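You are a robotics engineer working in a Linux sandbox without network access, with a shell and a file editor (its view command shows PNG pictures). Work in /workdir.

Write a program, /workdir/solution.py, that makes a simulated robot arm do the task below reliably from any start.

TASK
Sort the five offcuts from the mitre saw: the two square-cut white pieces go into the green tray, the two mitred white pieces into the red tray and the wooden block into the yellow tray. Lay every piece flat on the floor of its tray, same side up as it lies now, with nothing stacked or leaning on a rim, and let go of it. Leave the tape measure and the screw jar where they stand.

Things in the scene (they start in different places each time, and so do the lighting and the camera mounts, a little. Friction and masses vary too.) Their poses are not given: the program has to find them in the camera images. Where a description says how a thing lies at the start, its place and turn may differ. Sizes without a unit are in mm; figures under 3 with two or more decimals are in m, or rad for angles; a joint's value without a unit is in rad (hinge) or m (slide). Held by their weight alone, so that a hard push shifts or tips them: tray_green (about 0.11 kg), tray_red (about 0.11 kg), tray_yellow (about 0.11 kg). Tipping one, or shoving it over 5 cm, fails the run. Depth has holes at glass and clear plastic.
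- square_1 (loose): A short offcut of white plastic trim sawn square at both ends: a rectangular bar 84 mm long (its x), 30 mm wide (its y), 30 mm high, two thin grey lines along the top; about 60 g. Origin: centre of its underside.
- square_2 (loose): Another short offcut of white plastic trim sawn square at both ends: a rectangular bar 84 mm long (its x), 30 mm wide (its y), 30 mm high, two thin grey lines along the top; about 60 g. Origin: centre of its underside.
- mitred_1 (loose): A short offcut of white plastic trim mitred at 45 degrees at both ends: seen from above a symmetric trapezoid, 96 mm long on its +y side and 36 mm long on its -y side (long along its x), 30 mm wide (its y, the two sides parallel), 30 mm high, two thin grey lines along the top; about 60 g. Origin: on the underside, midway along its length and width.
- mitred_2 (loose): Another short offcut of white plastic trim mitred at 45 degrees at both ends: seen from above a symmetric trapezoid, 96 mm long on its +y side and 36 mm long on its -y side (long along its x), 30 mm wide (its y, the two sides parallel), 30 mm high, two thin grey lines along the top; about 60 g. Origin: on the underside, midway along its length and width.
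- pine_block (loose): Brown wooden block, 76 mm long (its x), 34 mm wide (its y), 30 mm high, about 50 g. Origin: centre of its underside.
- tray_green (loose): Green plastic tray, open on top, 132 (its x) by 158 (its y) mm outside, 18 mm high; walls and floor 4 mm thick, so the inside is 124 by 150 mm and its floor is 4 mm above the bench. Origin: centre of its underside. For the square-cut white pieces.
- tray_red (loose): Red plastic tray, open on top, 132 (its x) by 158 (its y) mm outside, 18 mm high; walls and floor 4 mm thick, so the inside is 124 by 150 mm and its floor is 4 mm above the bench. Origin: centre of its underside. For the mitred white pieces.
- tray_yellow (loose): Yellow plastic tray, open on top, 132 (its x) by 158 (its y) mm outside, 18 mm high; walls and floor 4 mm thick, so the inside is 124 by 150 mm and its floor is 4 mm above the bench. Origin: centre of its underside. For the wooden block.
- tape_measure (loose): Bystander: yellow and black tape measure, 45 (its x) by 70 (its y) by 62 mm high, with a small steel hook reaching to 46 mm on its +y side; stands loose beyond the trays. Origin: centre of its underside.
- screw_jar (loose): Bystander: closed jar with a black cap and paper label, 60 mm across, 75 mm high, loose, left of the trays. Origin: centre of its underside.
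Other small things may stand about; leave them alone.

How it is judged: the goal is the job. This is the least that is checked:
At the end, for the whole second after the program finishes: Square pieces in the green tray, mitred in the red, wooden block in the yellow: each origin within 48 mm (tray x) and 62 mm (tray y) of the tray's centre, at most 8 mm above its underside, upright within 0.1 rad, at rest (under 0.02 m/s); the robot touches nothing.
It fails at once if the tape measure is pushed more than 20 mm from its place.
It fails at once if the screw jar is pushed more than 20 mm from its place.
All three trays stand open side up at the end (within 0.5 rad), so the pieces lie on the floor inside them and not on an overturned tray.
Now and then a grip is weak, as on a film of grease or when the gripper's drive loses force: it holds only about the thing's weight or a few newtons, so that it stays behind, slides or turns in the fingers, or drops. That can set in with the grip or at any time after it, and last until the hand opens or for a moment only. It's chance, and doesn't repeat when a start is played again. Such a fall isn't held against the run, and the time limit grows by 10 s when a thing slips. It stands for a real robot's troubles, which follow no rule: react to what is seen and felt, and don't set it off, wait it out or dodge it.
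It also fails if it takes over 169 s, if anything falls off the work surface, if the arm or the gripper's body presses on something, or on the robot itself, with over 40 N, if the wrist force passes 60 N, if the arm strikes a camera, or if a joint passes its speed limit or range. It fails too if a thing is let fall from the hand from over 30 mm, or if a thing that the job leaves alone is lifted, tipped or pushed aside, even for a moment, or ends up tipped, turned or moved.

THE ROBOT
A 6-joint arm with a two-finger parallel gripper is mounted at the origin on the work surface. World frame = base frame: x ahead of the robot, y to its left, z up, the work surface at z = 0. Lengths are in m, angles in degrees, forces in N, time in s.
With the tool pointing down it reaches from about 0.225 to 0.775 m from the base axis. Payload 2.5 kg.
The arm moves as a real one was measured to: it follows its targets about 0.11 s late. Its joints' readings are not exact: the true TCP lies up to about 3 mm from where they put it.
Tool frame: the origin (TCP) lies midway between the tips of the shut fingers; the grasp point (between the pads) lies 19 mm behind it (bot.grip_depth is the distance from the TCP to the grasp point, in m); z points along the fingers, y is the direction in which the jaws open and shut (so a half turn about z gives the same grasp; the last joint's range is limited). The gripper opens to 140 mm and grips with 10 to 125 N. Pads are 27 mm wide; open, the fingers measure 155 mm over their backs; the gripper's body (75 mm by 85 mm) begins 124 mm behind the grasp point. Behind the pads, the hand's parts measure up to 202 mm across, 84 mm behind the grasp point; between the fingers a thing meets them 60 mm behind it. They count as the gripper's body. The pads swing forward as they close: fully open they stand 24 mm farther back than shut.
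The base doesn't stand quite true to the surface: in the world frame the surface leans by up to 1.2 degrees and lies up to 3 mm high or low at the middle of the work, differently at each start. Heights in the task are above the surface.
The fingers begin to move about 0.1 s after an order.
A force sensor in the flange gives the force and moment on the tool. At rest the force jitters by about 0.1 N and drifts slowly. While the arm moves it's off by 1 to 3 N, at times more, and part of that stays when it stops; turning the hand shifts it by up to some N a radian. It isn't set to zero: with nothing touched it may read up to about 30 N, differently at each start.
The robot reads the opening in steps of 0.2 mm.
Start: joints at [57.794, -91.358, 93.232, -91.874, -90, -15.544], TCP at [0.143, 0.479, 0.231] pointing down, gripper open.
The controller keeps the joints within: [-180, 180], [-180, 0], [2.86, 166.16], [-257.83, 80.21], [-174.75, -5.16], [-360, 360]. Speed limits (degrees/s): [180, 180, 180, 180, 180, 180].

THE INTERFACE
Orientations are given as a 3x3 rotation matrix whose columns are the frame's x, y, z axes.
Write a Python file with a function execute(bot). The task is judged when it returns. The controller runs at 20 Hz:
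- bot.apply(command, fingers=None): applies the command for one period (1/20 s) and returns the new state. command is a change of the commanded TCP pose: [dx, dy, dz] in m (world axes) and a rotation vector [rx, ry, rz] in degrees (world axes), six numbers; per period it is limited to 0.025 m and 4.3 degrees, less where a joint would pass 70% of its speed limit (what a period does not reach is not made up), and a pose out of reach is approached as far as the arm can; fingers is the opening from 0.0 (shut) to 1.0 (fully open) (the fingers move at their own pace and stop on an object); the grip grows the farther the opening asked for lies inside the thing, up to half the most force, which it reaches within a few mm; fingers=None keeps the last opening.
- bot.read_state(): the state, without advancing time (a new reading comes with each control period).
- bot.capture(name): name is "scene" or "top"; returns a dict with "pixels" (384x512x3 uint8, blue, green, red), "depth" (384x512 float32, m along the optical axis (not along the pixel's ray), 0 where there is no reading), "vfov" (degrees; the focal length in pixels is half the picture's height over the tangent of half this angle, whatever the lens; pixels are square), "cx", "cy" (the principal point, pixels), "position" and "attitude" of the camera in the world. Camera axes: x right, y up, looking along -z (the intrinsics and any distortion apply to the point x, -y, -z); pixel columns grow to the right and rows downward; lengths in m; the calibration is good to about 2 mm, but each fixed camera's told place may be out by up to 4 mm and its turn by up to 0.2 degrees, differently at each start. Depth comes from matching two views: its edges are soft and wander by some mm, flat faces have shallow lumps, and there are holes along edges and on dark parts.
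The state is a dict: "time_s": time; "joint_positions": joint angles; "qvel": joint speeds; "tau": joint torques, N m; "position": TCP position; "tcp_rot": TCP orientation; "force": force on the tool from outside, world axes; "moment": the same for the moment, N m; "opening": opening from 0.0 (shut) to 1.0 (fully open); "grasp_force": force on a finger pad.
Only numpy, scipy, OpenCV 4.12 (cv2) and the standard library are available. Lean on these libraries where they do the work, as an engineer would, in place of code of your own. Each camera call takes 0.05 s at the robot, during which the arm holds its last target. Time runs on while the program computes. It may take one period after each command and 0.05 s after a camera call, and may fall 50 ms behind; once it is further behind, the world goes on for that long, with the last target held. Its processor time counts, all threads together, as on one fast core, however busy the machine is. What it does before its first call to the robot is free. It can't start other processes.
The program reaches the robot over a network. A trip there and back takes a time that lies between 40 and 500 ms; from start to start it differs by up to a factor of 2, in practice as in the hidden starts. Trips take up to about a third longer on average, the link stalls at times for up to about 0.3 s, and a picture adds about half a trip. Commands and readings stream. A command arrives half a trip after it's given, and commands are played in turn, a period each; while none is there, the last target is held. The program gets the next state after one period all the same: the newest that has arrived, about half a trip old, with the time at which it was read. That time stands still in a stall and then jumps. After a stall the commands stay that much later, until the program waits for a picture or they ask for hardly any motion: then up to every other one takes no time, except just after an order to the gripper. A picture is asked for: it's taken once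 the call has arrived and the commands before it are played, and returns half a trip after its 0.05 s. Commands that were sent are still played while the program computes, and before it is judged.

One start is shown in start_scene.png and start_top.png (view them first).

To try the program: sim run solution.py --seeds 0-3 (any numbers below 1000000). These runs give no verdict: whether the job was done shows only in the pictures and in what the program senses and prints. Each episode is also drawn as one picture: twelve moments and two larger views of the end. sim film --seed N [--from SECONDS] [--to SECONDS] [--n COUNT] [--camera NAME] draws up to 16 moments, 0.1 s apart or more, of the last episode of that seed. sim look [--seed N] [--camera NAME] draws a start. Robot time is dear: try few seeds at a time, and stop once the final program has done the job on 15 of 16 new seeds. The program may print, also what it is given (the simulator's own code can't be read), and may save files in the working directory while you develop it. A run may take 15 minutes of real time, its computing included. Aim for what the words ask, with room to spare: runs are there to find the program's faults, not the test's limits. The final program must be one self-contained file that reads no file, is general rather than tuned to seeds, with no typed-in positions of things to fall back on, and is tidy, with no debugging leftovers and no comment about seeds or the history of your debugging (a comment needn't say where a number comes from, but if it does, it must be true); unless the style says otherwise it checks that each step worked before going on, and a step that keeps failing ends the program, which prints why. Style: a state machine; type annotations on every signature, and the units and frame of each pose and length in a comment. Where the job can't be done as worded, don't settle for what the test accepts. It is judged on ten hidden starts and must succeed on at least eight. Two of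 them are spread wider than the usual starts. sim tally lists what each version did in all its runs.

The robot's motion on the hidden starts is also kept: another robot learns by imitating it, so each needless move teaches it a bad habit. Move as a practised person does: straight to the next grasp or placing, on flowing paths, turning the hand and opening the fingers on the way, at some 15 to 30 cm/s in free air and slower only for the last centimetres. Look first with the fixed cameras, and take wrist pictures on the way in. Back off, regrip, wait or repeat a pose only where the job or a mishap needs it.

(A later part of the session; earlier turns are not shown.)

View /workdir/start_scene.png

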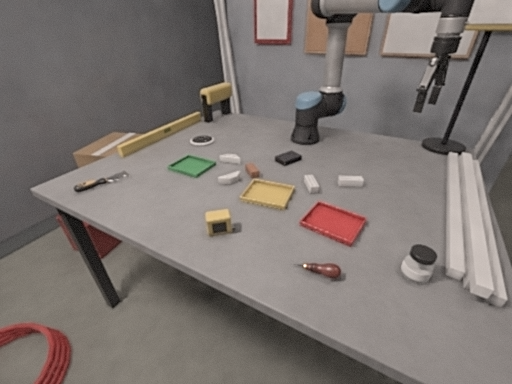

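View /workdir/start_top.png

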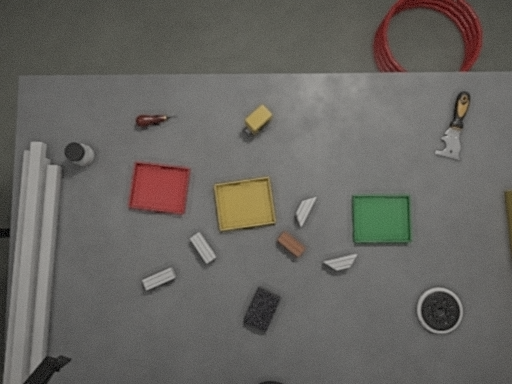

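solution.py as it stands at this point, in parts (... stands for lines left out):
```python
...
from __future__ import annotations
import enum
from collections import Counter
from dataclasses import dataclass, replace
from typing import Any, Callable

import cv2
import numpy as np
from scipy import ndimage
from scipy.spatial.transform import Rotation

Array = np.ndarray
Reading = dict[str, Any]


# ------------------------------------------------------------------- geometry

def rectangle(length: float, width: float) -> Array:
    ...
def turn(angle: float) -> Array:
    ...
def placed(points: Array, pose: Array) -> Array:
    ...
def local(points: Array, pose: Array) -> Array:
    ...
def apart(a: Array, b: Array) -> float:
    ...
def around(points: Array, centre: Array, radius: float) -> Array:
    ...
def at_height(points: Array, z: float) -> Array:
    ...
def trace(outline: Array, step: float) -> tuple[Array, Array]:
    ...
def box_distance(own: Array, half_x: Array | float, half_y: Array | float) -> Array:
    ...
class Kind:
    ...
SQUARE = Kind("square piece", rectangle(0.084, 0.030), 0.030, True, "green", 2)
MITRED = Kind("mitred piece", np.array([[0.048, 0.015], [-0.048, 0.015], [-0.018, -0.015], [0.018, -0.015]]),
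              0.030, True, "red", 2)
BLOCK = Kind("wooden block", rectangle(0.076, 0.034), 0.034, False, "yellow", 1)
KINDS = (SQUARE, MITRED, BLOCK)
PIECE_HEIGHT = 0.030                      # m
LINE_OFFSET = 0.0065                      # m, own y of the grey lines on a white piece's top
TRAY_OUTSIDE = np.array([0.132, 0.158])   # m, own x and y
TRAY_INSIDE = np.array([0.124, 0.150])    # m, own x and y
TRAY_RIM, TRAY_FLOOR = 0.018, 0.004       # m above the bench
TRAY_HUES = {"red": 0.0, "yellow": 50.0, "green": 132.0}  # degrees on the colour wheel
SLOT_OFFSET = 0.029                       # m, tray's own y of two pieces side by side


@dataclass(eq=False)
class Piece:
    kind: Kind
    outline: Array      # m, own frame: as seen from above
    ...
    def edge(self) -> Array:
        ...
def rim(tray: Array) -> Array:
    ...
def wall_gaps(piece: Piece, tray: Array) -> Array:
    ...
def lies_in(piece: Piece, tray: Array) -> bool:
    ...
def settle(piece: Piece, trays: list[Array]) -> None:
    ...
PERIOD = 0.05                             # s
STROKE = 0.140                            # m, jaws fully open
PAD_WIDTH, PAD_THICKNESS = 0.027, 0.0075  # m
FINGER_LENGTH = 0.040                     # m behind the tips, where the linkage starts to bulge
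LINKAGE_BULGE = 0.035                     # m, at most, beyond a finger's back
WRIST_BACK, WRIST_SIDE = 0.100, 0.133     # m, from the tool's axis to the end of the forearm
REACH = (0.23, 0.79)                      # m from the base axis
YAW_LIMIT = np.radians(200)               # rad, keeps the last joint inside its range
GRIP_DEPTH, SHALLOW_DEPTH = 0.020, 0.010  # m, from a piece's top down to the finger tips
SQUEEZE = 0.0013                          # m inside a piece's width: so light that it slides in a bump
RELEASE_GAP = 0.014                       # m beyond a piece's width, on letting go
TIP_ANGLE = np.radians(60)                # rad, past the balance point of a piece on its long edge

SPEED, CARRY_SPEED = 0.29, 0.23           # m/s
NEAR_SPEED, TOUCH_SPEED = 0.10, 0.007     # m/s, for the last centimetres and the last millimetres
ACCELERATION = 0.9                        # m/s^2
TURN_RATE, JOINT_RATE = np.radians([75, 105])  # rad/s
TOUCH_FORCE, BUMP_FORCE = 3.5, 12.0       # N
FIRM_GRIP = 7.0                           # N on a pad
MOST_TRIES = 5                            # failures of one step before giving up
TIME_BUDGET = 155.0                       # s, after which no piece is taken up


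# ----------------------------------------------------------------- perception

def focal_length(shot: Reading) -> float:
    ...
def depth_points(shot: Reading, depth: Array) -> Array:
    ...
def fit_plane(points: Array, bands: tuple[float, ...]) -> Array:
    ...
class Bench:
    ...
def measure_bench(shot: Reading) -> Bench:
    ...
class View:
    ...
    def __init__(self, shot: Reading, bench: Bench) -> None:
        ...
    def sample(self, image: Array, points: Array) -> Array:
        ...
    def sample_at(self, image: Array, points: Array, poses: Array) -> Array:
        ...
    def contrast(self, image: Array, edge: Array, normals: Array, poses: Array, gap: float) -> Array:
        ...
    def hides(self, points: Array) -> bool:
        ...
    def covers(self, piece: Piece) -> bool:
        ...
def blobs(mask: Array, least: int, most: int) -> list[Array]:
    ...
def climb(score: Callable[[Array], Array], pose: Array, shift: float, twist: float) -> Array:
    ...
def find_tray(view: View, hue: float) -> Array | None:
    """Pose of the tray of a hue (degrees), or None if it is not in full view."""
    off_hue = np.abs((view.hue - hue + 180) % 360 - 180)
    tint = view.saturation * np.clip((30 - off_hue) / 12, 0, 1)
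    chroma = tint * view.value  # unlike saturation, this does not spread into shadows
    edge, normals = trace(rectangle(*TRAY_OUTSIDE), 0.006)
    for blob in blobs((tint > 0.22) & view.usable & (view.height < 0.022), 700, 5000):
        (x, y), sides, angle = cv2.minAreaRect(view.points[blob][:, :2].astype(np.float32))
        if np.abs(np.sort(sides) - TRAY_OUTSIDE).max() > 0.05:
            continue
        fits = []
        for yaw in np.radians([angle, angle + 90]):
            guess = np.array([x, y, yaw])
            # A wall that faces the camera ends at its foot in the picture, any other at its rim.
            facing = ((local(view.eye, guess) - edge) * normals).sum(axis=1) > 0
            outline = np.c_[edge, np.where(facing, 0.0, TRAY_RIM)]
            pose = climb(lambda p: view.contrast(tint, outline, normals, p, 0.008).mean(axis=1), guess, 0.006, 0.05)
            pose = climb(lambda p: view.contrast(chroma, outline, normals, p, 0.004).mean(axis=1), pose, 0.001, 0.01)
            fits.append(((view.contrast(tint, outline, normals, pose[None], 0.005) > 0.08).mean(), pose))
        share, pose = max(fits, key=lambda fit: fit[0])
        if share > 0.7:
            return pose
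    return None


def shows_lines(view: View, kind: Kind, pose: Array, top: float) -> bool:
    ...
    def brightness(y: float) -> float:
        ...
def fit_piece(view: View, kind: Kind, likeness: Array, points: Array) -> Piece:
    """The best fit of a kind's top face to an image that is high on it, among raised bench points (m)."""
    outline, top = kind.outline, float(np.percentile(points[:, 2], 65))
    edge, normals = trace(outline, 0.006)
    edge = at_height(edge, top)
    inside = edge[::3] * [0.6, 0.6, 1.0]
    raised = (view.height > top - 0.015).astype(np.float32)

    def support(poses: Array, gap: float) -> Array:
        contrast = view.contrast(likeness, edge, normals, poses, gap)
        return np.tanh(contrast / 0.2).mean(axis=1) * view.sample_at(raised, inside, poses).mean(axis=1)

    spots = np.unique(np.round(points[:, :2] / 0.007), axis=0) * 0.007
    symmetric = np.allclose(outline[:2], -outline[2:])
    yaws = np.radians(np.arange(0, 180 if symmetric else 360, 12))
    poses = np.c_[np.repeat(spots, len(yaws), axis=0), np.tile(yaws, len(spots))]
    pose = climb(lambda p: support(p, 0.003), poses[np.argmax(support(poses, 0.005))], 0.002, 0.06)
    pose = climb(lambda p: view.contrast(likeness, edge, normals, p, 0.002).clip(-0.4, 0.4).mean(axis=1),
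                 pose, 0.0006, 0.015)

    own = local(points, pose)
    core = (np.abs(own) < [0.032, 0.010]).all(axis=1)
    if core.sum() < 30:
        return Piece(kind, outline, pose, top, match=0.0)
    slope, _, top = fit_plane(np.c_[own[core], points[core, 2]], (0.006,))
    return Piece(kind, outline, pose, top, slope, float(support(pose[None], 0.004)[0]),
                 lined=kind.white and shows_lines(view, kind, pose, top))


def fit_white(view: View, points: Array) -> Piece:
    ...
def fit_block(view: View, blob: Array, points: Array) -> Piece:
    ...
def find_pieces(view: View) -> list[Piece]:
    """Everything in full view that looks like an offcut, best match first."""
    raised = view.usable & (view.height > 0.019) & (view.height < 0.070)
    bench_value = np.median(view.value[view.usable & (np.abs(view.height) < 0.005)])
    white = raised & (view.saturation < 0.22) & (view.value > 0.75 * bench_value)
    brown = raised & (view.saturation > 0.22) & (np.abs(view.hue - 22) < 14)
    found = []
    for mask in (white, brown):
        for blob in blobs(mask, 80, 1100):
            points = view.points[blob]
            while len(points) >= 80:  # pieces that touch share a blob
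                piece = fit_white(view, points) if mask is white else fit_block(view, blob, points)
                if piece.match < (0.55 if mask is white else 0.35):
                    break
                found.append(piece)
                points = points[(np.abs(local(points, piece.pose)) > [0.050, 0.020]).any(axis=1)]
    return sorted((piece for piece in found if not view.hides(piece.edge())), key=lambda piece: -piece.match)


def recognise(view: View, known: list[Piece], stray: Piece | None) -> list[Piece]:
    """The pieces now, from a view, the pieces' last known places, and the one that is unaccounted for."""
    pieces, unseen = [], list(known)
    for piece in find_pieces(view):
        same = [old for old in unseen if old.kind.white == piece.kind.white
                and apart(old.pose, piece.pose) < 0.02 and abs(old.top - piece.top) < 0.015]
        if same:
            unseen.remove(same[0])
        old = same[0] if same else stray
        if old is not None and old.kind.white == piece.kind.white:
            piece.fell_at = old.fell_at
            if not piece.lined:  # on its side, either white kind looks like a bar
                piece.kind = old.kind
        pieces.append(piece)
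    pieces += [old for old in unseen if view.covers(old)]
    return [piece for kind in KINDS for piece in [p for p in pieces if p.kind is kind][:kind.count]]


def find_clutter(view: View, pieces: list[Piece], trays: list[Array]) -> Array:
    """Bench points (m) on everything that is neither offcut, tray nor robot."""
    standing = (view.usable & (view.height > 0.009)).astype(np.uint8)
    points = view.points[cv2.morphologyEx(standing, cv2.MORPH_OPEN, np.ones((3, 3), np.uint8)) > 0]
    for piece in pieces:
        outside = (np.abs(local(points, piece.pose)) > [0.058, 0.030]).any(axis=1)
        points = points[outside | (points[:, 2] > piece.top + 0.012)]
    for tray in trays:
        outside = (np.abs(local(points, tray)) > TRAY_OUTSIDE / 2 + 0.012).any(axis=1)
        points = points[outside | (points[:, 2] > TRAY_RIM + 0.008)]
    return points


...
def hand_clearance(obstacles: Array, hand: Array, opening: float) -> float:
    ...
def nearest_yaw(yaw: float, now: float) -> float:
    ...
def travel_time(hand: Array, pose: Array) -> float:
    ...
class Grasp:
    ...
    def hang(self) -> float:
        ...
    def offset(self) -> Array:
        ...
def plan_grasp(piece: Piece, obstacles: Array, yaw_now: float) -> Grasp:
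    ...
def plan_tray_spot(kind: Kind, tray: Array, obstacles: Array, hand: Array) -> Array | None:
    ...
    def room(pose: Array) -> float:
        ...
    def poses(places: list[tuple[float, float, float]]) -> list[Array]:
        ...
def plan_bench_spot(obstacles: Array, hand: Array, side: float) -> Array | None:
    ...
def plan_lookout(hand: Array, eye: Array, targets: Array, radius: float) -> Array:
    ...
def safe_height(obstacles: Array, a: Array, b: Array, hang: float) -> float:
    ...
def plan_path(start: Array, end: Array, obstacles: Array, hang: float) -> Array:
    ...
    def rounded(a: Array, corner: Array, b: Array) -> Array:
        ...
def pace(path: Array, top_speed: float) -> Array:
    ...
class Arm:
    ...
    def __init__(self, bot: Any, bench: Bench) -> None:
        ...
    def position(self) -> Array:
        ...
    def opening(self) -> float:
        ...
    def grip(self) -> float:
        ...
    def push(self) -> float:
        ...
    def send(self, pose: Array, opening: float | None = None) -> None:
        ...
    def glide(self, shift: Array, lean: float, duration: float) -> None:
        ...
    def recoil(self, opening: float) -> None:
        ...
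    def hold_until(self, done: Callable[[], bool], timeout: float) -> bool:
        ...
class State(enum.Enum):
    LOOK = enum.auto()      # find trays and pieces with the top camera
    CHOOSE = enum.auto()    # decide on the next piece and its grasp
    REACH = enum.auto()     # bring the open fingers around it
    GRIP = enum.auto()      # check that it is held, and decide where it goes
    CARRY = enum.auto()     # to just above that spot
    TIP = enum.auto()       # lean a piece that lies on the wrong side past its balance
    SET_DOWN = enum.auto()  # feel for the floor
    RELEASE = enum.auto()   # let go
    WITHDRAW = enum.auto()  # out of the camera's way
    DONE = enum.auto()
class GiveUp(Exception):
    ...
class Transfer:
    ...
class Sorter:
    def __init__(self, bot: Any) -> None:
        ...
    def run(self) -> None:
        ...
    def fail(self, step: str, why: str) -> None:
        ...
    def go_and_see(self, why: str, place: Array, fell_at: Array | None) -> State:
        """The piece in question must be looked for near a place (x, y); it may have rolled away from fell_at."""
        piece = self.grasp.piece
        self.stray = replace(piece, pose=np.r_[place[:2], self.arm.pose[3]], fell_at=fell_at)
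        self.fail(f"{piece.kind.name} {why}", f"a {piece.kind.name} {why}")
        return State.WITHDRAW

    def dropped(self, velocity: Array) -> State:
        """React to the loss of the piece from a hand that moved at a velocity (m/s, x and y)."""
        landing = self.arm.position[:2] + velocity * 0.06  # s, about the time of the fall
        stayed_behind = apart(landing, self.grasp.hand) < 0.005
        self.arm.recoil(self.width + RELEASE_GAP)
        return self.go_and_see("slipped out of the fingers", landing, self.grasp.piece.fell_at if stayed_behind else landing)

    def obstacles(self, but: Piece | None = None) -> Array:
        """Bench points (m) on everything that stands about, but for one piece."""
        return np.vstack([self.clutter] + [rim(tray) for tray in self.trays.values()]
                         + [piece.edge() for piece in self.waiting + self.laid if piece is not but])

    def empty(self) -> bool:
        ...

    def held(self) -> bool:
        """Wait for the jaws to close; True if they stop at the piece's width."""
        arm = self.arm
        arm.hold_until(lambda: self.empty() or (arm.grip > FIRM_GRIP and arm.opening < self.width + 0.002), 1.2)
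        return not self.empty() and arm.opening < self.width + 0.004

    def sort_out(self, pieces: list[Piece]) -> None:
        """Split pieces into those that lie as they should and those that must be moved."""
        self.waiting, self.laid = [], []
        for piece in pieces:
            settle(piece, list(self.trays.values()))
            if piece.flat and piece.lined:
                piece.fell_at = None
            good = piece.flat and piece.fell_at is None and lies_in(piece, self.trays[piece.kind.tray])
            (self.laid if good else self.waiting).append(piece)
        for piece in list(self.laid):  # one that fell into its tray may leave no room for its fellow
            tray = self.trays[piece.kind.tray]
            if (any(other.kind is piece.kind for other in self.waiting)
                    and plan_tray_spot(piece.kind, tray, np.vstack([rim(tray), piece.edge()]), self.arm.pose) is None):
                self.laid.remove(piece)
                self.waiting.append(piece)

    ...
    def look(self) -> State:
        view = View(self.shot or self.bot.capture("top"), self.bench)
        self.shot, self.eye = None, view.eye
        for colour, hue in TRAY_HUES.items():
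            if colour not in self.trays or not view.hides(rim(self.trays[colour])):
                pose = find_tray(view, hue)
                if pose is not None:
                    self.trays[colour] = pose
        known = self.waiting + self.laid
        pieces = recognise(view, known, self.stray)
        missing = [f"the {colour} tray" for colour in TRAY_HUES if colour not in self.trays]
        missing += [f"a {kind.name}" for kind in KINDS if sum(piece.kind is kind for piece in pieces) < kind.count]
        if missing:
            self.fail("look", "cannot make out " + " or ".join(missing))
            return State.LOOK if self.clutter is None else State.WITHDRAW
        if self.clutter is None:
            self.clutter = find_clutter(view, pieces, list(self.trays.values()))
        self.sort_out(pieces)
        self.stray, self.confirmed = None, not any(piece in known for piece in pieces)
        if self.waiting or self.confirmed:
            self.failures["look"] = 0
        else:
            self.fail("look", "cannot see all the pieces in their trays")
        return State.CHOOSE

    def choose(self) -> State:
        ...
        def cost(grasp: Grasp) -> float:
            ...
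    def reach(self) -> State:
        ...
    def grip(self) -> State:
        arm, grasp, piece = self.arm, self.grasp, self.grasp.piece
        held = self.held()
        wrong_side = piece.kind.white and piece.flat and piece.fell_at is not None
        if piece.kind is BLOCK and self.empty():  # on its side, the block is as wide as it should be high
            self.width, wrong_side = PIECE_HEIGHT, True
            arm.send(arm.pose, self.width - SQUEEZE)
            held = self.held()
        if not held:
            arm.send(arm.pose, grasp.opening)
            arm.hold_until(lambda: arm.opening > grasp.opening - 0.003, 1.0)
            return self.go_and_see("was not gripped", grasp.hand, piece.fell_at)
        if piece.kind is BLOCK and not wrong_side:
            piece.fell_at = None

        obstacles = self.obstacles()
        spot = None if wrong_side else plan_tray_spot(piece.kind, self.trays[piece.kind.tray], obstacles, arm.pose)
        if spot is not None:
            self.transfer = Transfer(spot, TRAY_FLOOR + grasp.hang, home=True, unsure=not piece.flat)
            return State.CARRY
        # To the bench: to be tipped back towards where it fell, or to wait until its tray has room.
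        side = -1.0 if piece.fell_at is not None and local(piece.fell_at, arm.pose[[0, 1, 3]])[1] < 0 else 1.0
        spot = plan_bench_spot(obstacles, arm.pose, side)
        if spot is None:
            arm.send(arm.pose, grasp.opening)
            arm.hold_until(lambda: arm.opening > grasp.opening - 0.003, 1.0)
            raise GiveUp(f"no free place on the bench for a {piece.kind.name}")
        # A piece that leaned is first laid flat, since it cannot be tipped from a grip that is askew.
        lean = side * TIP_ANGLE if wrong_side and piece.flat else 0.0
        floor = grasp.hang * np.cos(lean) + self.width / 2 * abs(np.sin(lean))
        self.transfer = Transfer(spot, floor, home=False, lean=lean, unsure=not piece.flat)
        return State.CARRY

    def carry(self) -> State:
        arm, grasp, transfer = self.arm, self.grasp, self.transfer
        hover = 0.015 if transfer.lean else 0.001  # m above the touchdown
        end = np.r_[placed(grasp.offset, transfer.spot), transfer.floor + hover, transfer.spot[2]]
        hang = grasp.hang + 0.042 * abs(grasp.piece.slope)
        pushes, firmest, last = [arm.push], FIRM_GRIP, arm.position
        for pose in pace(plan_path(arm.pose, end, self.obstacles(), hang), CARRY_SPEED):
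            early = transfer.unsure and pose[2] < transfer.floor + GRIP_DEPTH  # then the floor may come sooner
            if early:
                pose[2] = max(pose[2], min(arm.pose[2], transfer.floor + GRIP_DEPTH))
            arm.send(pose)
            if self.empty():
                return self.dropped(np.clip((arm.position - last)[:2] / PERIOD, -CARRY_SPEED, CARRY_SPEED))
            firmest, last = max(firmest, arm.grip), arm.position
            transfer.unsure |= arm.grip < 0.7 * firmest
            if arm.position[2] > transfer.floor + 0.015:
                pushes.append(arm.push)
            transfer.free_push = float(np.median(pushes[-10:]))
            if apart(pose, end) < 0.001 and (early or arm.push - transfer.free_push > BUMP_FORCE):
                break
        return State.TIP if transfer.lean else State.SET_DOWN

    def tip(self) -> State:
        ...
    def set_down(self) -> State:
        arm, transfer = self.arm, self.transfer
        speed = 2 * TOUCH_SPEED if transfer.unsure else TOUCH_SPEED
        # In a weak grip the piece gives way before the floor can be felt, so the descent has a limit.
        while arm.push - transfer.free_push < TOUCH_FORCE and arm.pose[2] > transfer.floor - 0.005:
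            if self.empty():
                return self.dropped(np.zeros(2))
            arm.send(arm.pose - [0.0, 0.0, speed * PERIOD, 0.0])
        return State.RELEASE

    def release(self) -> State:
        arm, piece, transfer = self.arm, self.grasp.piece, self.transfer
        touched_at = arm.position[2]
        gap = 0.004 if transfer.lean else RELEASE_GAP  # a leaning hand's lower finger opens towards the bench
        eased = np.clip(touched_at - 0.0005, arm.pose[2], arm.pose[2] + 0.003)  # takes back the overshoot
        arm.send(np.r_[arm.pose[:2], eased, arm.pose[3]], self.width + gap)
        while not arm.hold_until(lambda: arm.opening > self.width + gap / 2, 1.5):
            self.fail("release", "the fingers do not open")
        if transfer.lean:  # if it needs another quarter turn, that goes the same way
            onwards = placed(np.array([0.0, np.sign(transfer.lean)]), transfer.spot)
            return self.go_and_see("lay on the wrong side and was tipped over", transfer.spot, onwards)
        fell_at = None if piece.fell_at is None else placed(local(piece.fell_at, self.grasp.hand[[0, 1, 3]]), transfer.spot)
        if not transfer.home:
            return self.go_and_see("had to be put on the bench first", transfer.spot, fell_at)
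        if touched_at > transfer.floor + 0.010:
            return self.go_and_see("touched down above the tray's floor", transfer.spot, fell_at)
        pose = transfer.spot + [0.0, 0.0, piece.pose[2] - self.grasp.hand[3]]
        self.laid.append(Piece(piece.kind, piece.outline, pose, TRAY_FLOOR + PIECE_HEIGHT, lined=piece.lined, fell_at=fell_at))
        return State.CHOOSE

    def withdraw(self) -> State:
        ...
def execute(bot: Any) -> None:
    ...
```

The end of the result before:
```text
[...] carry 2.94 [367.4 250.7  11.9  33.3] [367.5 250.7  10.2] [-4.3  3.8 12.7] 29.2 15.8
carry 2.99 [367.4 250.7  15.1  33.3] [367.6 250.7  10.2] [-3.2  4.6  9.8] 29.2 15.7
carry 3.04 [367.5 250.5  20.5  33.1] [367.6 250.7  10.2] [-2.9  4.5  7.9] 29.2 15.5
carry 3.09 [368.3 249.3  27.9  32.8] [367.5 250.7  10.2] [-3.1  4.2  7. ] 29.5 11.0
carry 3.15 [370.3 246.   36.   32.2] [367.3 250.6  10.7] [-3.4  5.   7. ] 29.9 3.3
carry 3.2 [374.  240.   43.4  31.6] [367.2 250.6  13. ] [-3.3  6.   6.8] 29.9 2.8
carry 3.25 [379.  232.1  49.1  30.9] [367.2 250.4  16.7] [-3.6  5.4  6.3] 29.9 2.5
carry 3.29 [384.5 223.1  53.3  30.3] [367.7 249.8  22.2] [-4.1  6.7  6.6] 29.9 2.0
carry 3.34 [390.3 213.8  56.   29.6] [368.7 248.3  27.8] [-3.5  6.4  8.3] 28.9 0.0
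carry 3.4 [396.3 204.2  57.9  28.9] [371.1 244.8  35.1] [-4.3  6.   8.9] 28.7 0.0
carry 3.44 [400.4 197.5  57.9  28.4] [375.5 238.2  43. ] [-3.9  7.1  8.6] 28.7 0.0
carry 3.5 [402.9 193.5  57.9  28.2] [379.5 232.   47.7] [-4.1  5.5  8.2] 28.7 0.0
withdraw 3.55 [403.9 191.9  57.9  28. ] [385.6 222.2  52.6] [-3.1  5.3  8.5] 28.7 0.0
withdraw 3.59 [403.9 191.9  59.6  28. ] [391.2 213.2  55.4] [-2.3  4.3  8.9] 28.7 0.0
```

```bash
cd /workdir; python3 - <<'E'
s=open('solution.py').read()
def rep(a,b):
    global s
    assert s.count(a)==1,a
    s=s.replace(a,b)
rep("from scipy import ndimage\n","from scipy import ndimage\nfrom scipy.optimize import linear_sum_assignment\n")
a=s.index("def recognise(");b=s.index("def find_clutter")
s=s[:a]+'''def centre_by_height(view: View, piece: Piece) -> None:
    """Move a piece's pose along its length to the middle of its raised part."""
    line = np.linspace([-0.06, 0.0, piece.top], [0.06, 0.0, piece.top], 61)
    raised = np.abs(view.sample_at(view.height, line, piece.pose[None])[0] - piece.top) < 0.012
    if raised.any():
        piece.pose[:2] = placed(np.array([line[raised, 0].mean(), 0.0]), piece.pose)


def recognise(view: View, known: list[Piece], stray: Piece | None) -> list[Piece]:
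    """The pieces now, from a view, the pieces' last known places, and the one that is unaccounted for."""
    pieces = find_pieces(view)
    records = known + ([stray] if stray else [])
    if records and pieces:
        covered = [old for old in known if view.covers(old)]
        unlike = 10.0  # m, the cost of a pairing that cannot be

        def cost(piece: Piece, old: Piece) -> float:
            bar = piece.kind is SQUARE and not piece.lined  # on its side, either white kind looks like this
            alike = piece.kind is old.kind or (bar and old.kind.white)
            return apart(piece.pose, old.pose) + 0.1 * (old in covered) if alike else unlike

        costs = np.array([[cost(piece, old) for old in records] for piece in pieces])
        pairs = [(pieces[i], records[j]) for i, j in zip(*linear_sum_assignment(costs)) if costs[i, j] < unlike]
        for piece, old in pairs:
            if piece.kind is not old.kind:
                centre_by_height(view, piece)
            piece.kind, piece.fell_at = old.kind, old.fell_at
        pieces = [piece for piece, _ in pairs] + [old for old in covered if all(old is not seen for _, seen in pairs)]
    return [piece for kind in KINDS for piece in [p for p in pieces if p.kind is kind][:kind.count]]


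'''+s[b:]
a=s.index("    def dropped(");b=s.index("    def obstacles(")
s=s[:a]+'''    def dropped(self, place: Array) -> State:
        """React to the loss of the piece, which was last felt at a place (x, y)."""
        stayed_behind = apart(place, self.grasp.hand) < 0.005
        self.arm.recoil(self.width + RELEASE_GAP)
        return self.go_and_see("slipped out of the fingers", place, self.grasp.piece.fell_at if stayed_behind else place[:2])

'''+s[b:]
rep("        pushes, firmest, last = [arm.push], FIRM_GRIP, arm.position\n","        pushes, firmest, last_felt = [arm.push], FIRM_GRIP, arm.position\n        wary = transfer.floor + GRIP_DEPTH + 0.004  # m, TCP height from which a piece that slid may touch down\n")
rep('''            early = transfer.unsure and pose[2] < transfer.floor + GRIP_DEPTH  # then the floor may come sooner
            if early:
                pose[2] = max(pose[2], min(arm.pose[2], transfer.floor + GRIP_DEPTH))
''','''            early = transfer.unsure and pose[2] < wary
            if early:
                pose[2] = max(pose[2], min(arm.pose[2], wary))
''')
rep('''                return self.dropped(np.clip((arm.position - last)[:2] / PERIOD, -CARRY_SPEED, CARRY_SPEED))
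            firmest, last = max(firmest, arm.grip), arm.position
''','''                return self.dropped(last_felt)
            if arm.grip > 0:
                firmest, last_felt = max(firmest, arm.grip), arm.position
''')
rep("self.dropped(np.zeros(2))","self.dropped(arm.position)")
rep("wrong_side = piece.kind.white and piece.flat and piece.fell_at is not None","wrong_side = piece.kind.white and piece.fell_at is not None")
rep('''            if piece.flat and piece.lined:
''','''            if piece.lined:
''')
rep("MOST_TRIES = 5 ","MOST_TRIES = 7 ")
rep('''        self.sort_out(pieces)
        self.stray,''','''        laid_before = len(self.laid)
        self.sort_out(pieces)
        if len(self.laid) < laid_before:
            self.fail("check", "a piece does not lie in its tray as it should")
        self.stray,''')
rep('''        if not held:
            arm.send(arm.pose, grasp.opening)
            arm.hold_until(lambda: arm.opening > grasp.opening - 0.003, 1.0)
''','''        if not held:
            self.let_go(arm.pose, grasp.opening)
''')
rep('''            arm.send(arm.pose, grasp.opening)
            arm.hold_until(lambda: arm.opening > grasp.opening - 0.003, 1.0)
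            raise''','''            self.let_go(arm.pose, grasp.opening)
            raise''')
rep('''        arm.send(np.r_[arm.pose[:2], eased, arm.pose[3]], self.width + gap)
        while not arm.hold_until(lambda: arm.opening > self.width + gap / 2, 1.5):
            self.fail("release", "the fingers do not open")
''','''        self.let_go(np.r_[arm.pose[:2], eased, arm.pose[3]], self.width + gap)
''')
rep('''    def sort_out(''','''    def let_go(self, pose: Array, opening: float) -> None:
        """Open the jaws (m) at a hand pose, and wait until they are clear of the piece."""
        self.arm.send(pose, opening)
        while not self.arm.hold_until(lambda: self.arm.opening > (self.width + opening) / 2, 1.5):
            self.fail("release", "the fingers do not open")

    def sort_out(''')
open('solution.py','w').write(s)
E
cat solution.py wrap.txt drop.txt > devdrop.py; sim run devdrop.py --seeds 12-15 | cut -c1-330
```

```text
seed 12: ran (38.47 s, 1.16 s of it while the program computed)
  peaks (forces smoothed over 0.04 s; joint_speed as a share of its limit): {'wrist_N': 21.79, 'joint_speed': 0.41}
  printed:
      0.2 pick square piece [0.46  0.375 0.01  1.394] open 0.066 margin 0.018 | grip 15.2N 29.2 | 3.4 s: a square piece slipped out of the fingers
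      4.4 look CHOOSE [] waiting []
      4.4 pick square piece [0.459 0.375 0.01  1.381] open 0.066 margin 0.018 | grip 15.4N 29.2 | touch 0.6mm 10.6N grip 16.4 unsure False
     10.8 pick square piece [ 0.378 -0.275  0.01   0.265] open 0.066 margin 0.018 | grip 17.9N 29.4 | touch 0.1mm 7.0N grip 18.3 unsure False
     14.9 pick wooden block [ 0.559 -0.11   0.01   0.95 ] open 0.070 margin 0.018 | grip 15.6N 33.4 | FORCED DROP 0.094
    18.7 s: a wooden block slipped out of the fingers
     19.8 look CHOOSE [('green', 16, 1.0, 'L'), ('green', 16, 0.99, 'L')] waiting [('yellow', [0.656, 0.088, 1.336], 0.04, 0.87, '-', False, [0.005, 0.027])]
     19.8 pick wooden block [0.656 0.088 0.025 1.336] open 0.070 margin 0.018 | grip 17.3N 33.4 | touch 5.9mm 4.6N grip 17.5 unsure True
     24.5 pick mitred piece [0.556 0.191 0.01  2.515] open 0.066 margin 0.018 | grip 15.4N 29.2 | FORCED DROP 0.059
    28.4 s: a mitred piece slipped out of the fingers
    
     29.5 look CHOOSE [('green', 16, 1.0, 'L'), ('green', 16, 0.99, 'L'), ('red', 6, 1.0, 'L'), ('yellow', 34, 0.86, '-')] waiting []
     29.5 pick mitred piece [ 0.438 -0.107  0.01   0.922] open 0.066 margin 0.018 | grip 15.6N 29.2 | touch 0.0mm 4.4N grip 15.9 unsure False
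     36.6 look CHOOSE [('green', 16, 1.0, 'L'), ('green', 16, 0.99, 'L'), ('red', 8, 1.0, 'L'), ('red', 6, 1.0, 'L'), ('yellow', 34, 0.88, '-')] waiting []
    All five pieces lie in their trays.
    log 292060427
seed 13: ran (49.01 s, 2.34 s of it while the program computed)
  peaks (forces smoothed over 0.04 s; joint_speed as a share of its limit): {'wrist_N': 30.51, 'joint_speed': 0.5}
  printed:
      0.1 pick square piece [0.405 0.328 0.01  2.646] open 0.066 margin 0.018 | grip 15.2N 29.4 | FORCED DROP 0.199
    5.2 s: a square piece slipped out of the fingers
      6.0 look CHOOSE [] waiting []
      6.0 pick square piece [ 0.523 -0.091  0.01   2.955] open 0.066 margin 0.018 | grip 15.5N 29.4 | touch 0.4mm 4.7N grip 16.1 unsure False
      9.9 pick mitred piece [ 0.418 -0.249  0.01   0.577] open 0.066 margin 0.018 | grip 15.2N 29.4 | FORCED DROP 0.17
    14.8 s: a mitred piece slipped out of the fingers
     15.9 look CHOOSE [('green', 19, 0.97, 'L')] waiting [('red', [0.607, 0.014, -0.006], 0.03, 0.87, '-', True, [0.021, 0.065])]
     15.9 pick mitred piece [ 0.607  0.014  0.022 -0.006] open 0.066 margin 0.018 | grip 15.4N 29.4 | touch 0.2mm 3.7N grip 15.1 unsure False
    23.2 s: a mitred piece lay on the wrong side and was tipped over
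     26.1 look CHOOSE [('green', 18, 0.98, 'L')] waiting []
     26.1 pick mitred piece [ 0.416 -0.147  0.01  -0.384] open 0.066 margin 0.018 | grip 15.3N 29.4 | touch -1.3mm 7.4N grip 16.1 unsure False
     31.5 pick square piece [ 0.538  0.062  0.01  -1.676] open 0.066 margin 0.018 | grip 16.4N 29.4 | touch 0.9mm 5.5N grip 17.0 unsure False
     36.7 pick wooden block [ 0.444 -0.049  0.01  -1.9  ] open 0.070 margin 0.018 | grip 15.3N 33.4 | FORCED DROP 0.078
    41.4 s: a wooden block slipped out of the fingers
    
    42.4 s: cannot make out a wooden block
     42.4 look WITHDRAW [('green', 18, 0.98, 'L'), ('red', 14, 1.0, 'L'), ('green', 20, 1.0, 'L')] waiting []
    43.4 s: cannot make out a wooden block
     43.4 look WITHDRAW [('green', 18, 0.98, 'L'), ('red', 14, 1.0, 'L'), ('green', 20, 1.0, 'L')] waiting []
    44.4 s: cannot make out a wooden block
     44.4 look WITHDRAW [('green', 18, 0.98, 'L'), ('red', 14, 1.0, 'L'), ('green', 20, 1.0, 'L')] waiting []
    44.4 s: cannot make out a wooden block
     44.4 look WITHDRAW [('green', 18, 0.98, 'L'), ('red', 14, 1.0, 'L'), ('green', 20, 1.0, 'L')] waiting []
    45.9 s: cannot make out a wooden block
     45.9 look WITHDRAW [('green', 18, 0.98, 'L'), ('red', 13, 1.0, 'L'), ('green', 20, 1.0, 'L')] waiting []
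    46.9 s: cannot make out a wooden block
     46.9 look WITHDRAW [('green', 18, 0.98, 'L'), ('red', 14, 1.0, 'L'), ('green', 20, 1.0, 'L')] waiting []
    Stopped: cannot make out a wooden block, 7 times.
    log 293460254
seed 14: ran (51.22 s, 1.03 s of it while the program computed)
  peaks (forces smoothed over 0.04 s; joint_speed as a share of its limit): {'wrist_N': 19.7, 'joint_speed': 0.5}
  printed:
      0.2 pick square piece [0.509 0.368 0.01  1.318] open 0.066 margin 0.018 | grip 16.5N 29.4 | FORCED DROP 0.069
    5.5 s: a square piece slipped out of the fingers
      6.5 look CHOOSE [] waiting [('green', [0.693, 0.007, 0.449], 0.034, 1.0, '-', True, [0.026, -0.051])]
      6.5 pick square piece [0.693 0.007 0.024 0.449] open 0.066 margin 0.018 | grip 13.6N 29.2 | touch 1.0mm 4.8N grip 14.1 unsure False
    13.3 s: a square piece lay on the wrong side and was tipped over
     16.3 look CHOOSE [] waiting []
     16.3 pick square piece [0.419 0.131 0.01  0.272] open 0.066 margin 0.018 | grip 16.0N 29.4 | touch 0.5mm 4.6N grip 16.5 unsure False
     21.2 pick square piece [ 0.51  -0.066  0.01  -0.314] open 0.066 margin 0.018 | grip 15.8N 29.4 | touch 0.5mm 6.9N grip 16.6 unsure False
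     25.5 pick mitred piece [ 0.493  0.044  0.01  -0.329] open 0.066 margin 0.018 | grip 15.8N 29.4 | FORCED DROP 0.114
    29.1 s: a mitred piece slipped out of the fingers
     30.1 look CHOOSE [('green', 18, 1.0, 'L'), ('green', 17, 1.0, 'L')] waiting []
     30.1 pick mitred piece [ 0.576 -0.125  0.022 -0.109] open 0.066 margin 0.018 | grip 13.1N 29.2 | touch 0.2mm 5.4N grip 13.8 unsure False
     33.9 pick mitred piece [ 0.424 -0.113  0.01  -0.673] open 0.066 margin 0.018 | grip 15.7N 29.4 | touch 0.4mm 7.7N grip 16.6 unsure False
     38.6 pick wooden block [ 0.524 -0.37   0.01   1.188] open 0.070 margin 0.018 | grip 15.9N 33.4 | FORCED DROP 0.183
    43.3 s: a wooden block slipped out of the fingers
     44.2 look CHOOSE [('green', 19, 1.0, 'L'), ('green', 18, 1.0, 'L'), ('red', 13, 1.0, 'L'), ('red', 12, 1.0, 'L')] waiting [('yellow', [0.554, 0.072, 1.439], 0.03, 0.85, '-', True, [-0.019, 0.046])]
     44.2 pick wooden block [0.554 0.072 0.02  1.439] open 0.070 margin 0.018 | grip 13.6N 33.2 | touch 0.4mm 5.1N grip 14.2 unsure False
     49.4 look CHOOSE [('green', 18, 1.0, 'L'), ('green', 17, 1.0, 'L'), ('red', 13, 1.0, 'L'), ('red', 12, 1.0, 'L'), ('yellow', 34, 0.84, '-')] waiting []
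    All five pieces lie in their trays.
    log 292393317
seed 15: ran (73.03 s, 1.47 s of it while the program computed)
  peaks (forces smoothed over 0.04 s; joint_speed as a share of its limit): {'wrist_N': 24.08, 'joint_speed': 0.4}
  printed:
      0.2 pick square piece [0.453 0.044 0.01  1.484] open 0.066 margin 0.018 | grip 11.8N 29.4 | FORCED DROP 0.194
    4.6 s: a square piece slipped out of the fingers
      5.7 look CHOOSE [] waiting [('green', [0.563, 0.135, 1.993], 0.03, 0.96, '-', True, [0.037, 0.03])]
      5.7 pick mitred piece [ 0.379 -0.187  0.01   1.964] open 0.066 margin 0.018 | grip 12.2N 29.4 | FORCED DROP 0.061
    10.0 s: a mitred piece slipped out of the fingers
     10.9 look CHOOSE [] waiting [('green', [0.563, 0.135, 1.996], 0.03, 0.99, '-', True, [0.037, 0.029]), ('red', [0.5, -0.149, 2.925], 0.03, 0.87, '-', True, [0.02, 0.034])]
     10.9 pick mitred piece [ 0.5   -0.149  0.02   2.925] open 0.066 margin 0.018 | grip 12.7N 29.4 | touch -3.5mm 4.6N grip 14.4 unsure False
    17.6 s: a mitred piece lay on the wrong side and was tipped over
     20.5 look CHOOSE [] waiting [('green', [0.563, 0.135, 1.988], 0.03, 0.95, '-', True, [0.037, 0.029])]
     20.5 pick mitred piece [ 0.366 -0.106  0.01   2.85 ] open 0.066 margin 0.018 | grip 14.2N 29.4 | touch 0.6mm 6.4N grip 15.7 unsure False
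     24.4 pick wooden block [ 0.515 -0.299  0.01   1.086] open 0.070 margin 0.018 | grip 12.0N 33.4 | FORCED DROP 0.057
    29.2 s: a wooden block slipped out of the fingers
    
     30.4 look CHOOSE [('red', 14, 1.0, 'L')] waiting [('green', [0.563, 0.135, 1.99], 0.03, 0.99, '-', True, [0.037, 0.03]), ('yellow', [0.731, -0.013, 1.703], 0.034, 0.72, '-', True, [0.03, -0.015])]
     30.4 pick wooden block [ 0.731 -0.013  0.024  1.703] open 0.070 margin 0.018 | grip 9.8N 29.4 | touch -1.2mm 6.2N grip 14.5 unsure False
    38.2 s: a wooden block lay on the wrong side and was tipped over
     41.1 look CHOOSE [('red', 13, 0.99, 'L')] waiting [('green', [0.563, 0.135, 1.987], 0.03, 0.99, '-', True, [0.037, 0.03]), ('yellow', [0.523, -0.331, 2.211], 0.03, 0.71, '-', True, [0.785, 0.613])]
     41.1 pick wooden block [ 0.523 -0.331  0.02   2.211] open 0.070 margin 0.018 | grip 11.9N 33.2 | touch 0.2mm 3.8N grip 13.7 unsure False
     46.2 pick square piece [0.509 0.113 0.01  2.141] open 0.052 margin 0.008 | grip 13.3N 29.4 | touch 0.9mm 9.3N grip 16.1 unsure False
     50.4 pick square piece [0.563 0.135 0.02  1.987] open 0.058 margin 0.014 | grip 13.0N 29.2 | touch -0.4mm 4.3N grip 13.3 unsure False
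    56.7 s: a square piece lay on the wrong side and was tipped over
     59.7 look CHOOSE [('green', 18, 1.0, 'L'), ('red', 14, 0.99, 'L'), ('yellow', 34, 0.86, '-')] waiting []
     59.7 pick square piece [0.513 0.113 0.01  0.55 ] open 0.066 margin 0.018 | grip 13.8N 29.4 | touch 0.6mm 6.0N grip 15.6 unsure False
     64.3 pick mitred piece [0.492 0.378 0.01  0.1  ] open 0.052 margin 0.009 | grip 13.1N 29.4 | touch 1.1mm 8.2N grip 15.8 unsure False
     71.2 look CHOOSE [('green', 18, 1.0, 'L'), ('green', 20, 0.96, 'L'), ('red', 13, 0.99, 'L'), ('red', 13, 0.99, 'L'), ('yellow', 34, 0.86, '-')] waiting []
    All five pieces lie in their trays.
    log 296308583
seed 12 drawn, picture: /workdir/pics/film_31_12.png
seed 13 drawn, picture: /workdir/pics/film_31_13.png
seed 14 drawn, picture: /workdir/pics/film_31_14.png
seed 15 drawn, picture: /workdir/pics/film_31_15.png
4 run
```

```bash
cd /workdir; python3 - <<'E'
import pickle,numpy as np,cv2,solution as S
L=pickle.load(open('logs/293460254.pkl','rb'))
cv2.imwrite('m2.png',np.hstack([cv2.resize(L['pics'][i][2]['pixels'][80:320,100:400],None,fx=3,fy=3,interpolation=cv2.INTER_CUBIC) for i in (0,-1)]))
E
```

View /workdir/m2.png

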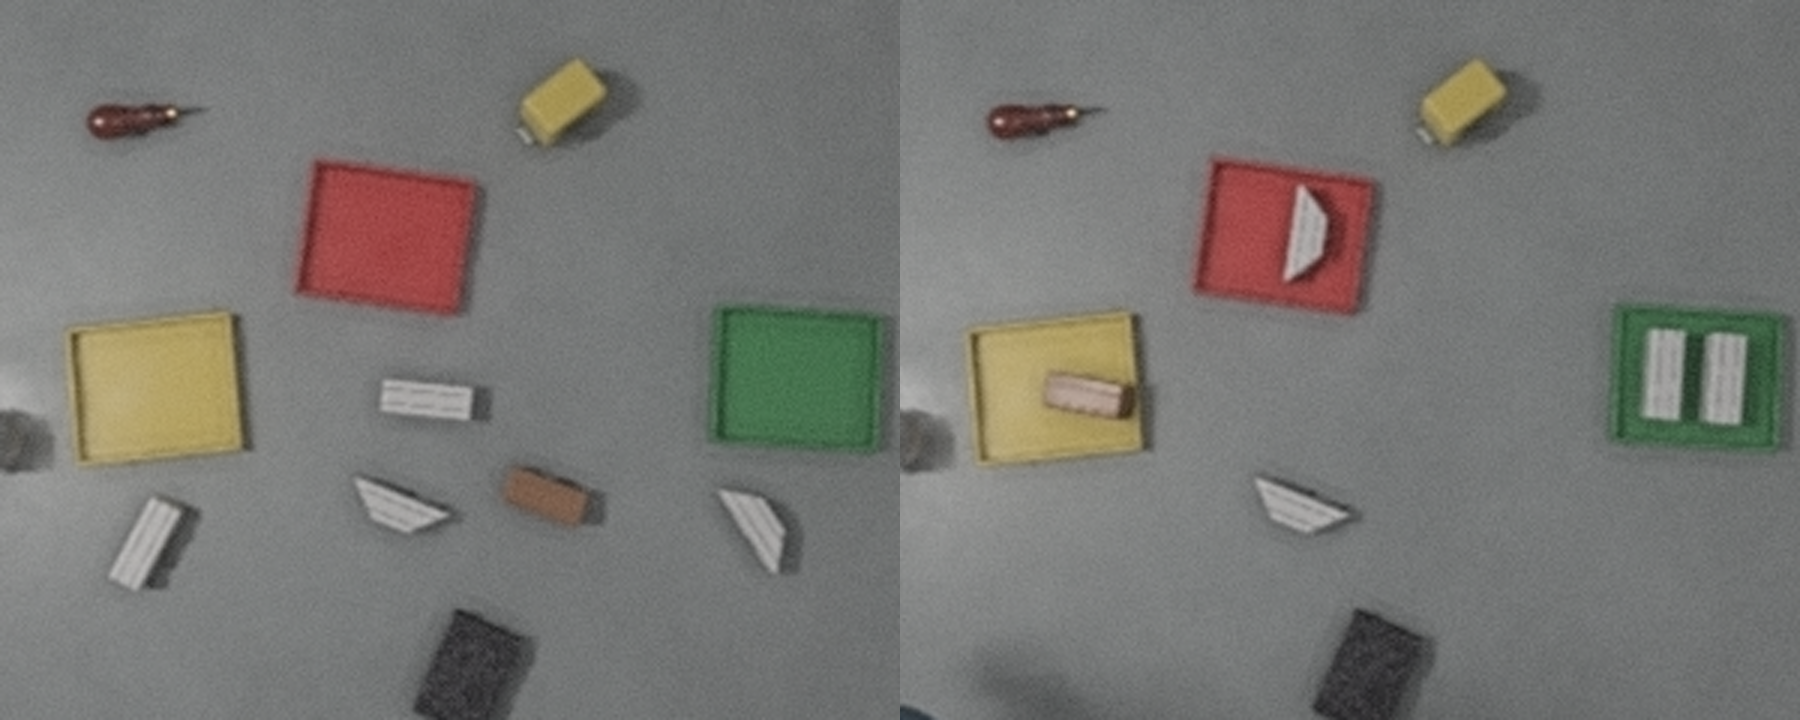

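```bash
cd /workdir; cat > col.py <<'E'
import pickle,glob,numpy as np,cv2,solution as S
np.set_printoptions(precision=2,suppress=True,linewidth=200)
L=pickle.load(open('logs/293460254.pkl','rb'));v=S.View(L['pics'][-1][2],S.measure_bench(L['pics'][0][2]))
m=(np.hypot(v.points[...,0]-.57,v.points[...,1]-.27)<.07)&(v.height>.022)
print(m.sum(),v.points[m].mean(0),[np.percentile(x[m],[10,25,50,75,90]) for x in(v.hue,v.saturation,v.value,v.saturation*v.value)])
W=[];B=[];T=[]
def shots():
    for f in glob.glob('data/g_*.pkl'):c=pickle.load(open(f,'rb'))['top'][0];yield c,c
    for f in glob.glob('logs/*.pkl'):
        L=pickle.load(open(f,'rb'));yield L['pics'][0][2],L['pics'][0][2];yield L['pics'][0][2],L['pics'][-1][2]
for c0,c in shots():
    v=S.View(c,S.measure_bench(c0));bv=np.median(v.value[v.usable&(abs(v.height)<.005)])
    for p in S.find_pieces(v):
        pts=S.at_height(S.trace(p.outline*.55,.004)[0],p.top)
        col=np.exp(v.sample_at(v.log_colour,pts,p.pose[None])[0].mean(0))-8
        h,s,val=cv2.cvtColor(col[None,None]/255,cv2.COLOR_BGR2HSV)[0,0]
        (W if p.kind.white else B).append([h,s,val/bv,(col[2]-col[0])/255,(col[2]-col[1])/255,p.match])
    for k,hh in S.TRAY_HUES.items():
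        t=S.find_tray(v,hh)
        if t is not None and c is c0:
            pts=S.at_height(S.trace(S.rectangle(.07,.09),.01)[0],.004);T.append([hh]+[np.median(v.sample_at(x,pts,t[None])) for x in((v.hue-hh+180)%360-180,v.saturation)])
for X in W,B:print(np.percentile(X,[0,2,50,98,100],axis=0))
T=np.array(T)
for h in S.TRAY_HUES.values():print(np.percentile(T[T[:,0]==h],[0,50,100],axis=0))
E
python3 col.py
```

```text
338 [0.54 0.28 0.04] [array([22.59, 23.72, 28.19, 34.22, 38.92]), array([0.17, 0.19, 0.23, 0.34, 0.41]), array([0.39, 0.57, 0.64, 0.68, 0.7 ]), array([0.12, 0.13, 0.14, 0.17, 0.2 ])]
[[ 9.4   0.01  1.07  0.01 -0.02  0.57]
 [16.05  0.01  1.12  0.01 -0.01  0.87]
 [44.06  0.04  1.38  0.02  0.01  0.97]
 [81.45  0.08  1.53  0.06  0.03  1.  ]
 [92.64  0.18  1.57  0.13  0.08  1.  ]]
[[22.51  0.32  0.85  0.16  0.1   0.62]
 [22.51  0.34  0.91  0.16  0.1   0.67]
 [25.02  0.41  1.05  0.22  0.13  0.8 ]
 [28.18  0.46  1.27  0.28  0.15  0.93]
 [29.23  0.46  1.27  0.28  0.15  0.94]]
[[0.   0.47 0.48]
 [0.   1.09 0.58]
 [0.   1.78 0.6 ]]
[[50.   -7.18  0.42]
 [50.   -0.99  0.49]
 [50.    5.92  0.53]]
[[132.    -5.35   0.31]
 [132.    -3.13   0.4 ]
 [132.    -0.51   0.44]]
```

```bash
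cd /workdir; python3 - <<'E'
s=open('solution.py').read()
def rep(a,b):
    global s
    assert s.count(a)==1,a
    s=s.replace(a,b)
rep('''    for blob in blobs((tint > 0.22) & view.usable & (view.height < 0.022), 700, 5000):
''','''    low = view.usable & (view.height < 0.022)
    for blob in (blob for least in (0.22, 0.13) for blob in blobs(low & (tint > least), 700, 5000)):  # glare pales it
''')
rep("0.005) > 0.08).mean()","0.005) > 0.05).mean()")
rep("(view.saturation > 0.22) & (np.abs(view.hue - 22) < 14)","(view.saturation > WHITE_SATURATION) & (np.abs(view.hue - WOOD_HUE) < 14)")
rep("SLOT_OFFSET = ","WOOD_HUE = 25.0                           # degrees on the colour wheel\nWHITE_SATURATION = 0.13                   # white plastic stays below this, wood above it even in glare\nSLOT_OFFSET = ")
rep('''    if core.sum() < 30:
''','''    saturation = np.median(view.sample_at(view.saturation, edge * [0.4, 0.4, 1.0], pose[None]))
    if core.sum() < 30 or kind.white != (saturation < WHITE_SATURATION):
''')
rep("piece.match < (0.55 if mask is white else 0.35)","piece.match < 0.35")
rep('''    if records and pieces:
''','''    if not records:  # at the start all lie on the bench
        pieces = [piece for piece in pieces if piece.top < PIECE_HEIGHT + 0.008]
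    elif pieces:
''')
open('solution.py','w').write(s)
E
cat > gl.py <<'E'
import pickle,glob,numpy as np,cv2,solution as S
L=pickle.load(open('logs/293460254.pkl','rb'));v=S.View(L['pics'][-1][2],S.measure_bench(L['pics'][0][2]))
print([(p.kind.name,p.pose.round(3),round(p.top,3),round(p.match,2)) for p in S.find_pieces(v)])
shots=[pickle.load(open(f,'rb'))['top'][0] for f in sorted(glob.glob('data/g_*.pkl'))]+[pickle.load(open(f,'rb'))['pics'][0][2] for f in sorted(glob.glob('logs/29*.pkl'))]
for name,fn in dict(base=lambda x:x,glare1=lambda x:(x**2.2+.12)**(1/2.2),glare2=lambda x:(x**2.2+.25)**(1/2.2),dark=lambda x:x*.6,bright=lambda x:x*1.3,warm=lambda x:x*[.93,1,1.04],cool=lambda x:x*[1.08,1,.94]).items():
    bad=[];err=[];extra=0
    for i,c in enumerate(shots):
        b=S.measure_bench(c);v0=S.View(c,b);p0=S.recognise(v0,[],None);t0=[S.find_tray(v0,h) for h in S.TRAY_HUES.values()]
        d=dict(c,pixels=(fn(c['pixels']/255.).clip(0,1)*255).astype('u1'));v=S.View(d,b);ps=S.recognise(v,[],None);ts=[S.find_tray(v,h) for h in S.TRAY_HUES.values()]
        extra+=len(S.find_pieces(v))-len(ps)
        if len(ps)!=5 or any(t is None for t in ts):bad.append((i,[p.kind.tray[0] for p in ps],[t is not None for t in ts]));continue
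        err.append(max([min(S.apart(p.pose,q.pose) for q in p0 if q.kind is p.kind) for p in ps]+[S.apart(a,b) for a,b in zip(ts,t0)]))
    print(name,len(bad),bad[:4],round(max(err,default=0),4),extra)
E
OMP_NUM_THREADS=1 python3 gl.py
```

```text
[('mitred piece', array([0.694, 0.079, 6.129]), np.float64(0.032), 1.0), ('square piece', array([ 0.558, -0.257, -0.102]), np.float64(0.031), 0.99), ('square piece', array([ 0.554, -0.314, -0.109]), np.float64(0.032), 0.97), ('mitred piece', array([0.434, 0.092, 4.319]), np.float64(0.028), 0.95)]
base 0 [] 0.0 0
glare1 0 [] 0.0053 0
glare2 2 [(11, ['g', 'g', 'r', 'r'], [True, True, True]), (14, ['g', 'g', 'r', 'r', 'y'], [True, True, False])] 0.0053 0
dark 0 [] 0.0043 1
bright 0 [] 0.0008 3
warm 12 [(0, ['y'], [True, True, True]), (1, ['y'], [True, True, True]), (3, ['y'], [True, True, True]), (4, ['y'], [True, True, True])] 0.0036 31
cool 0 [] 0.0042 1
```

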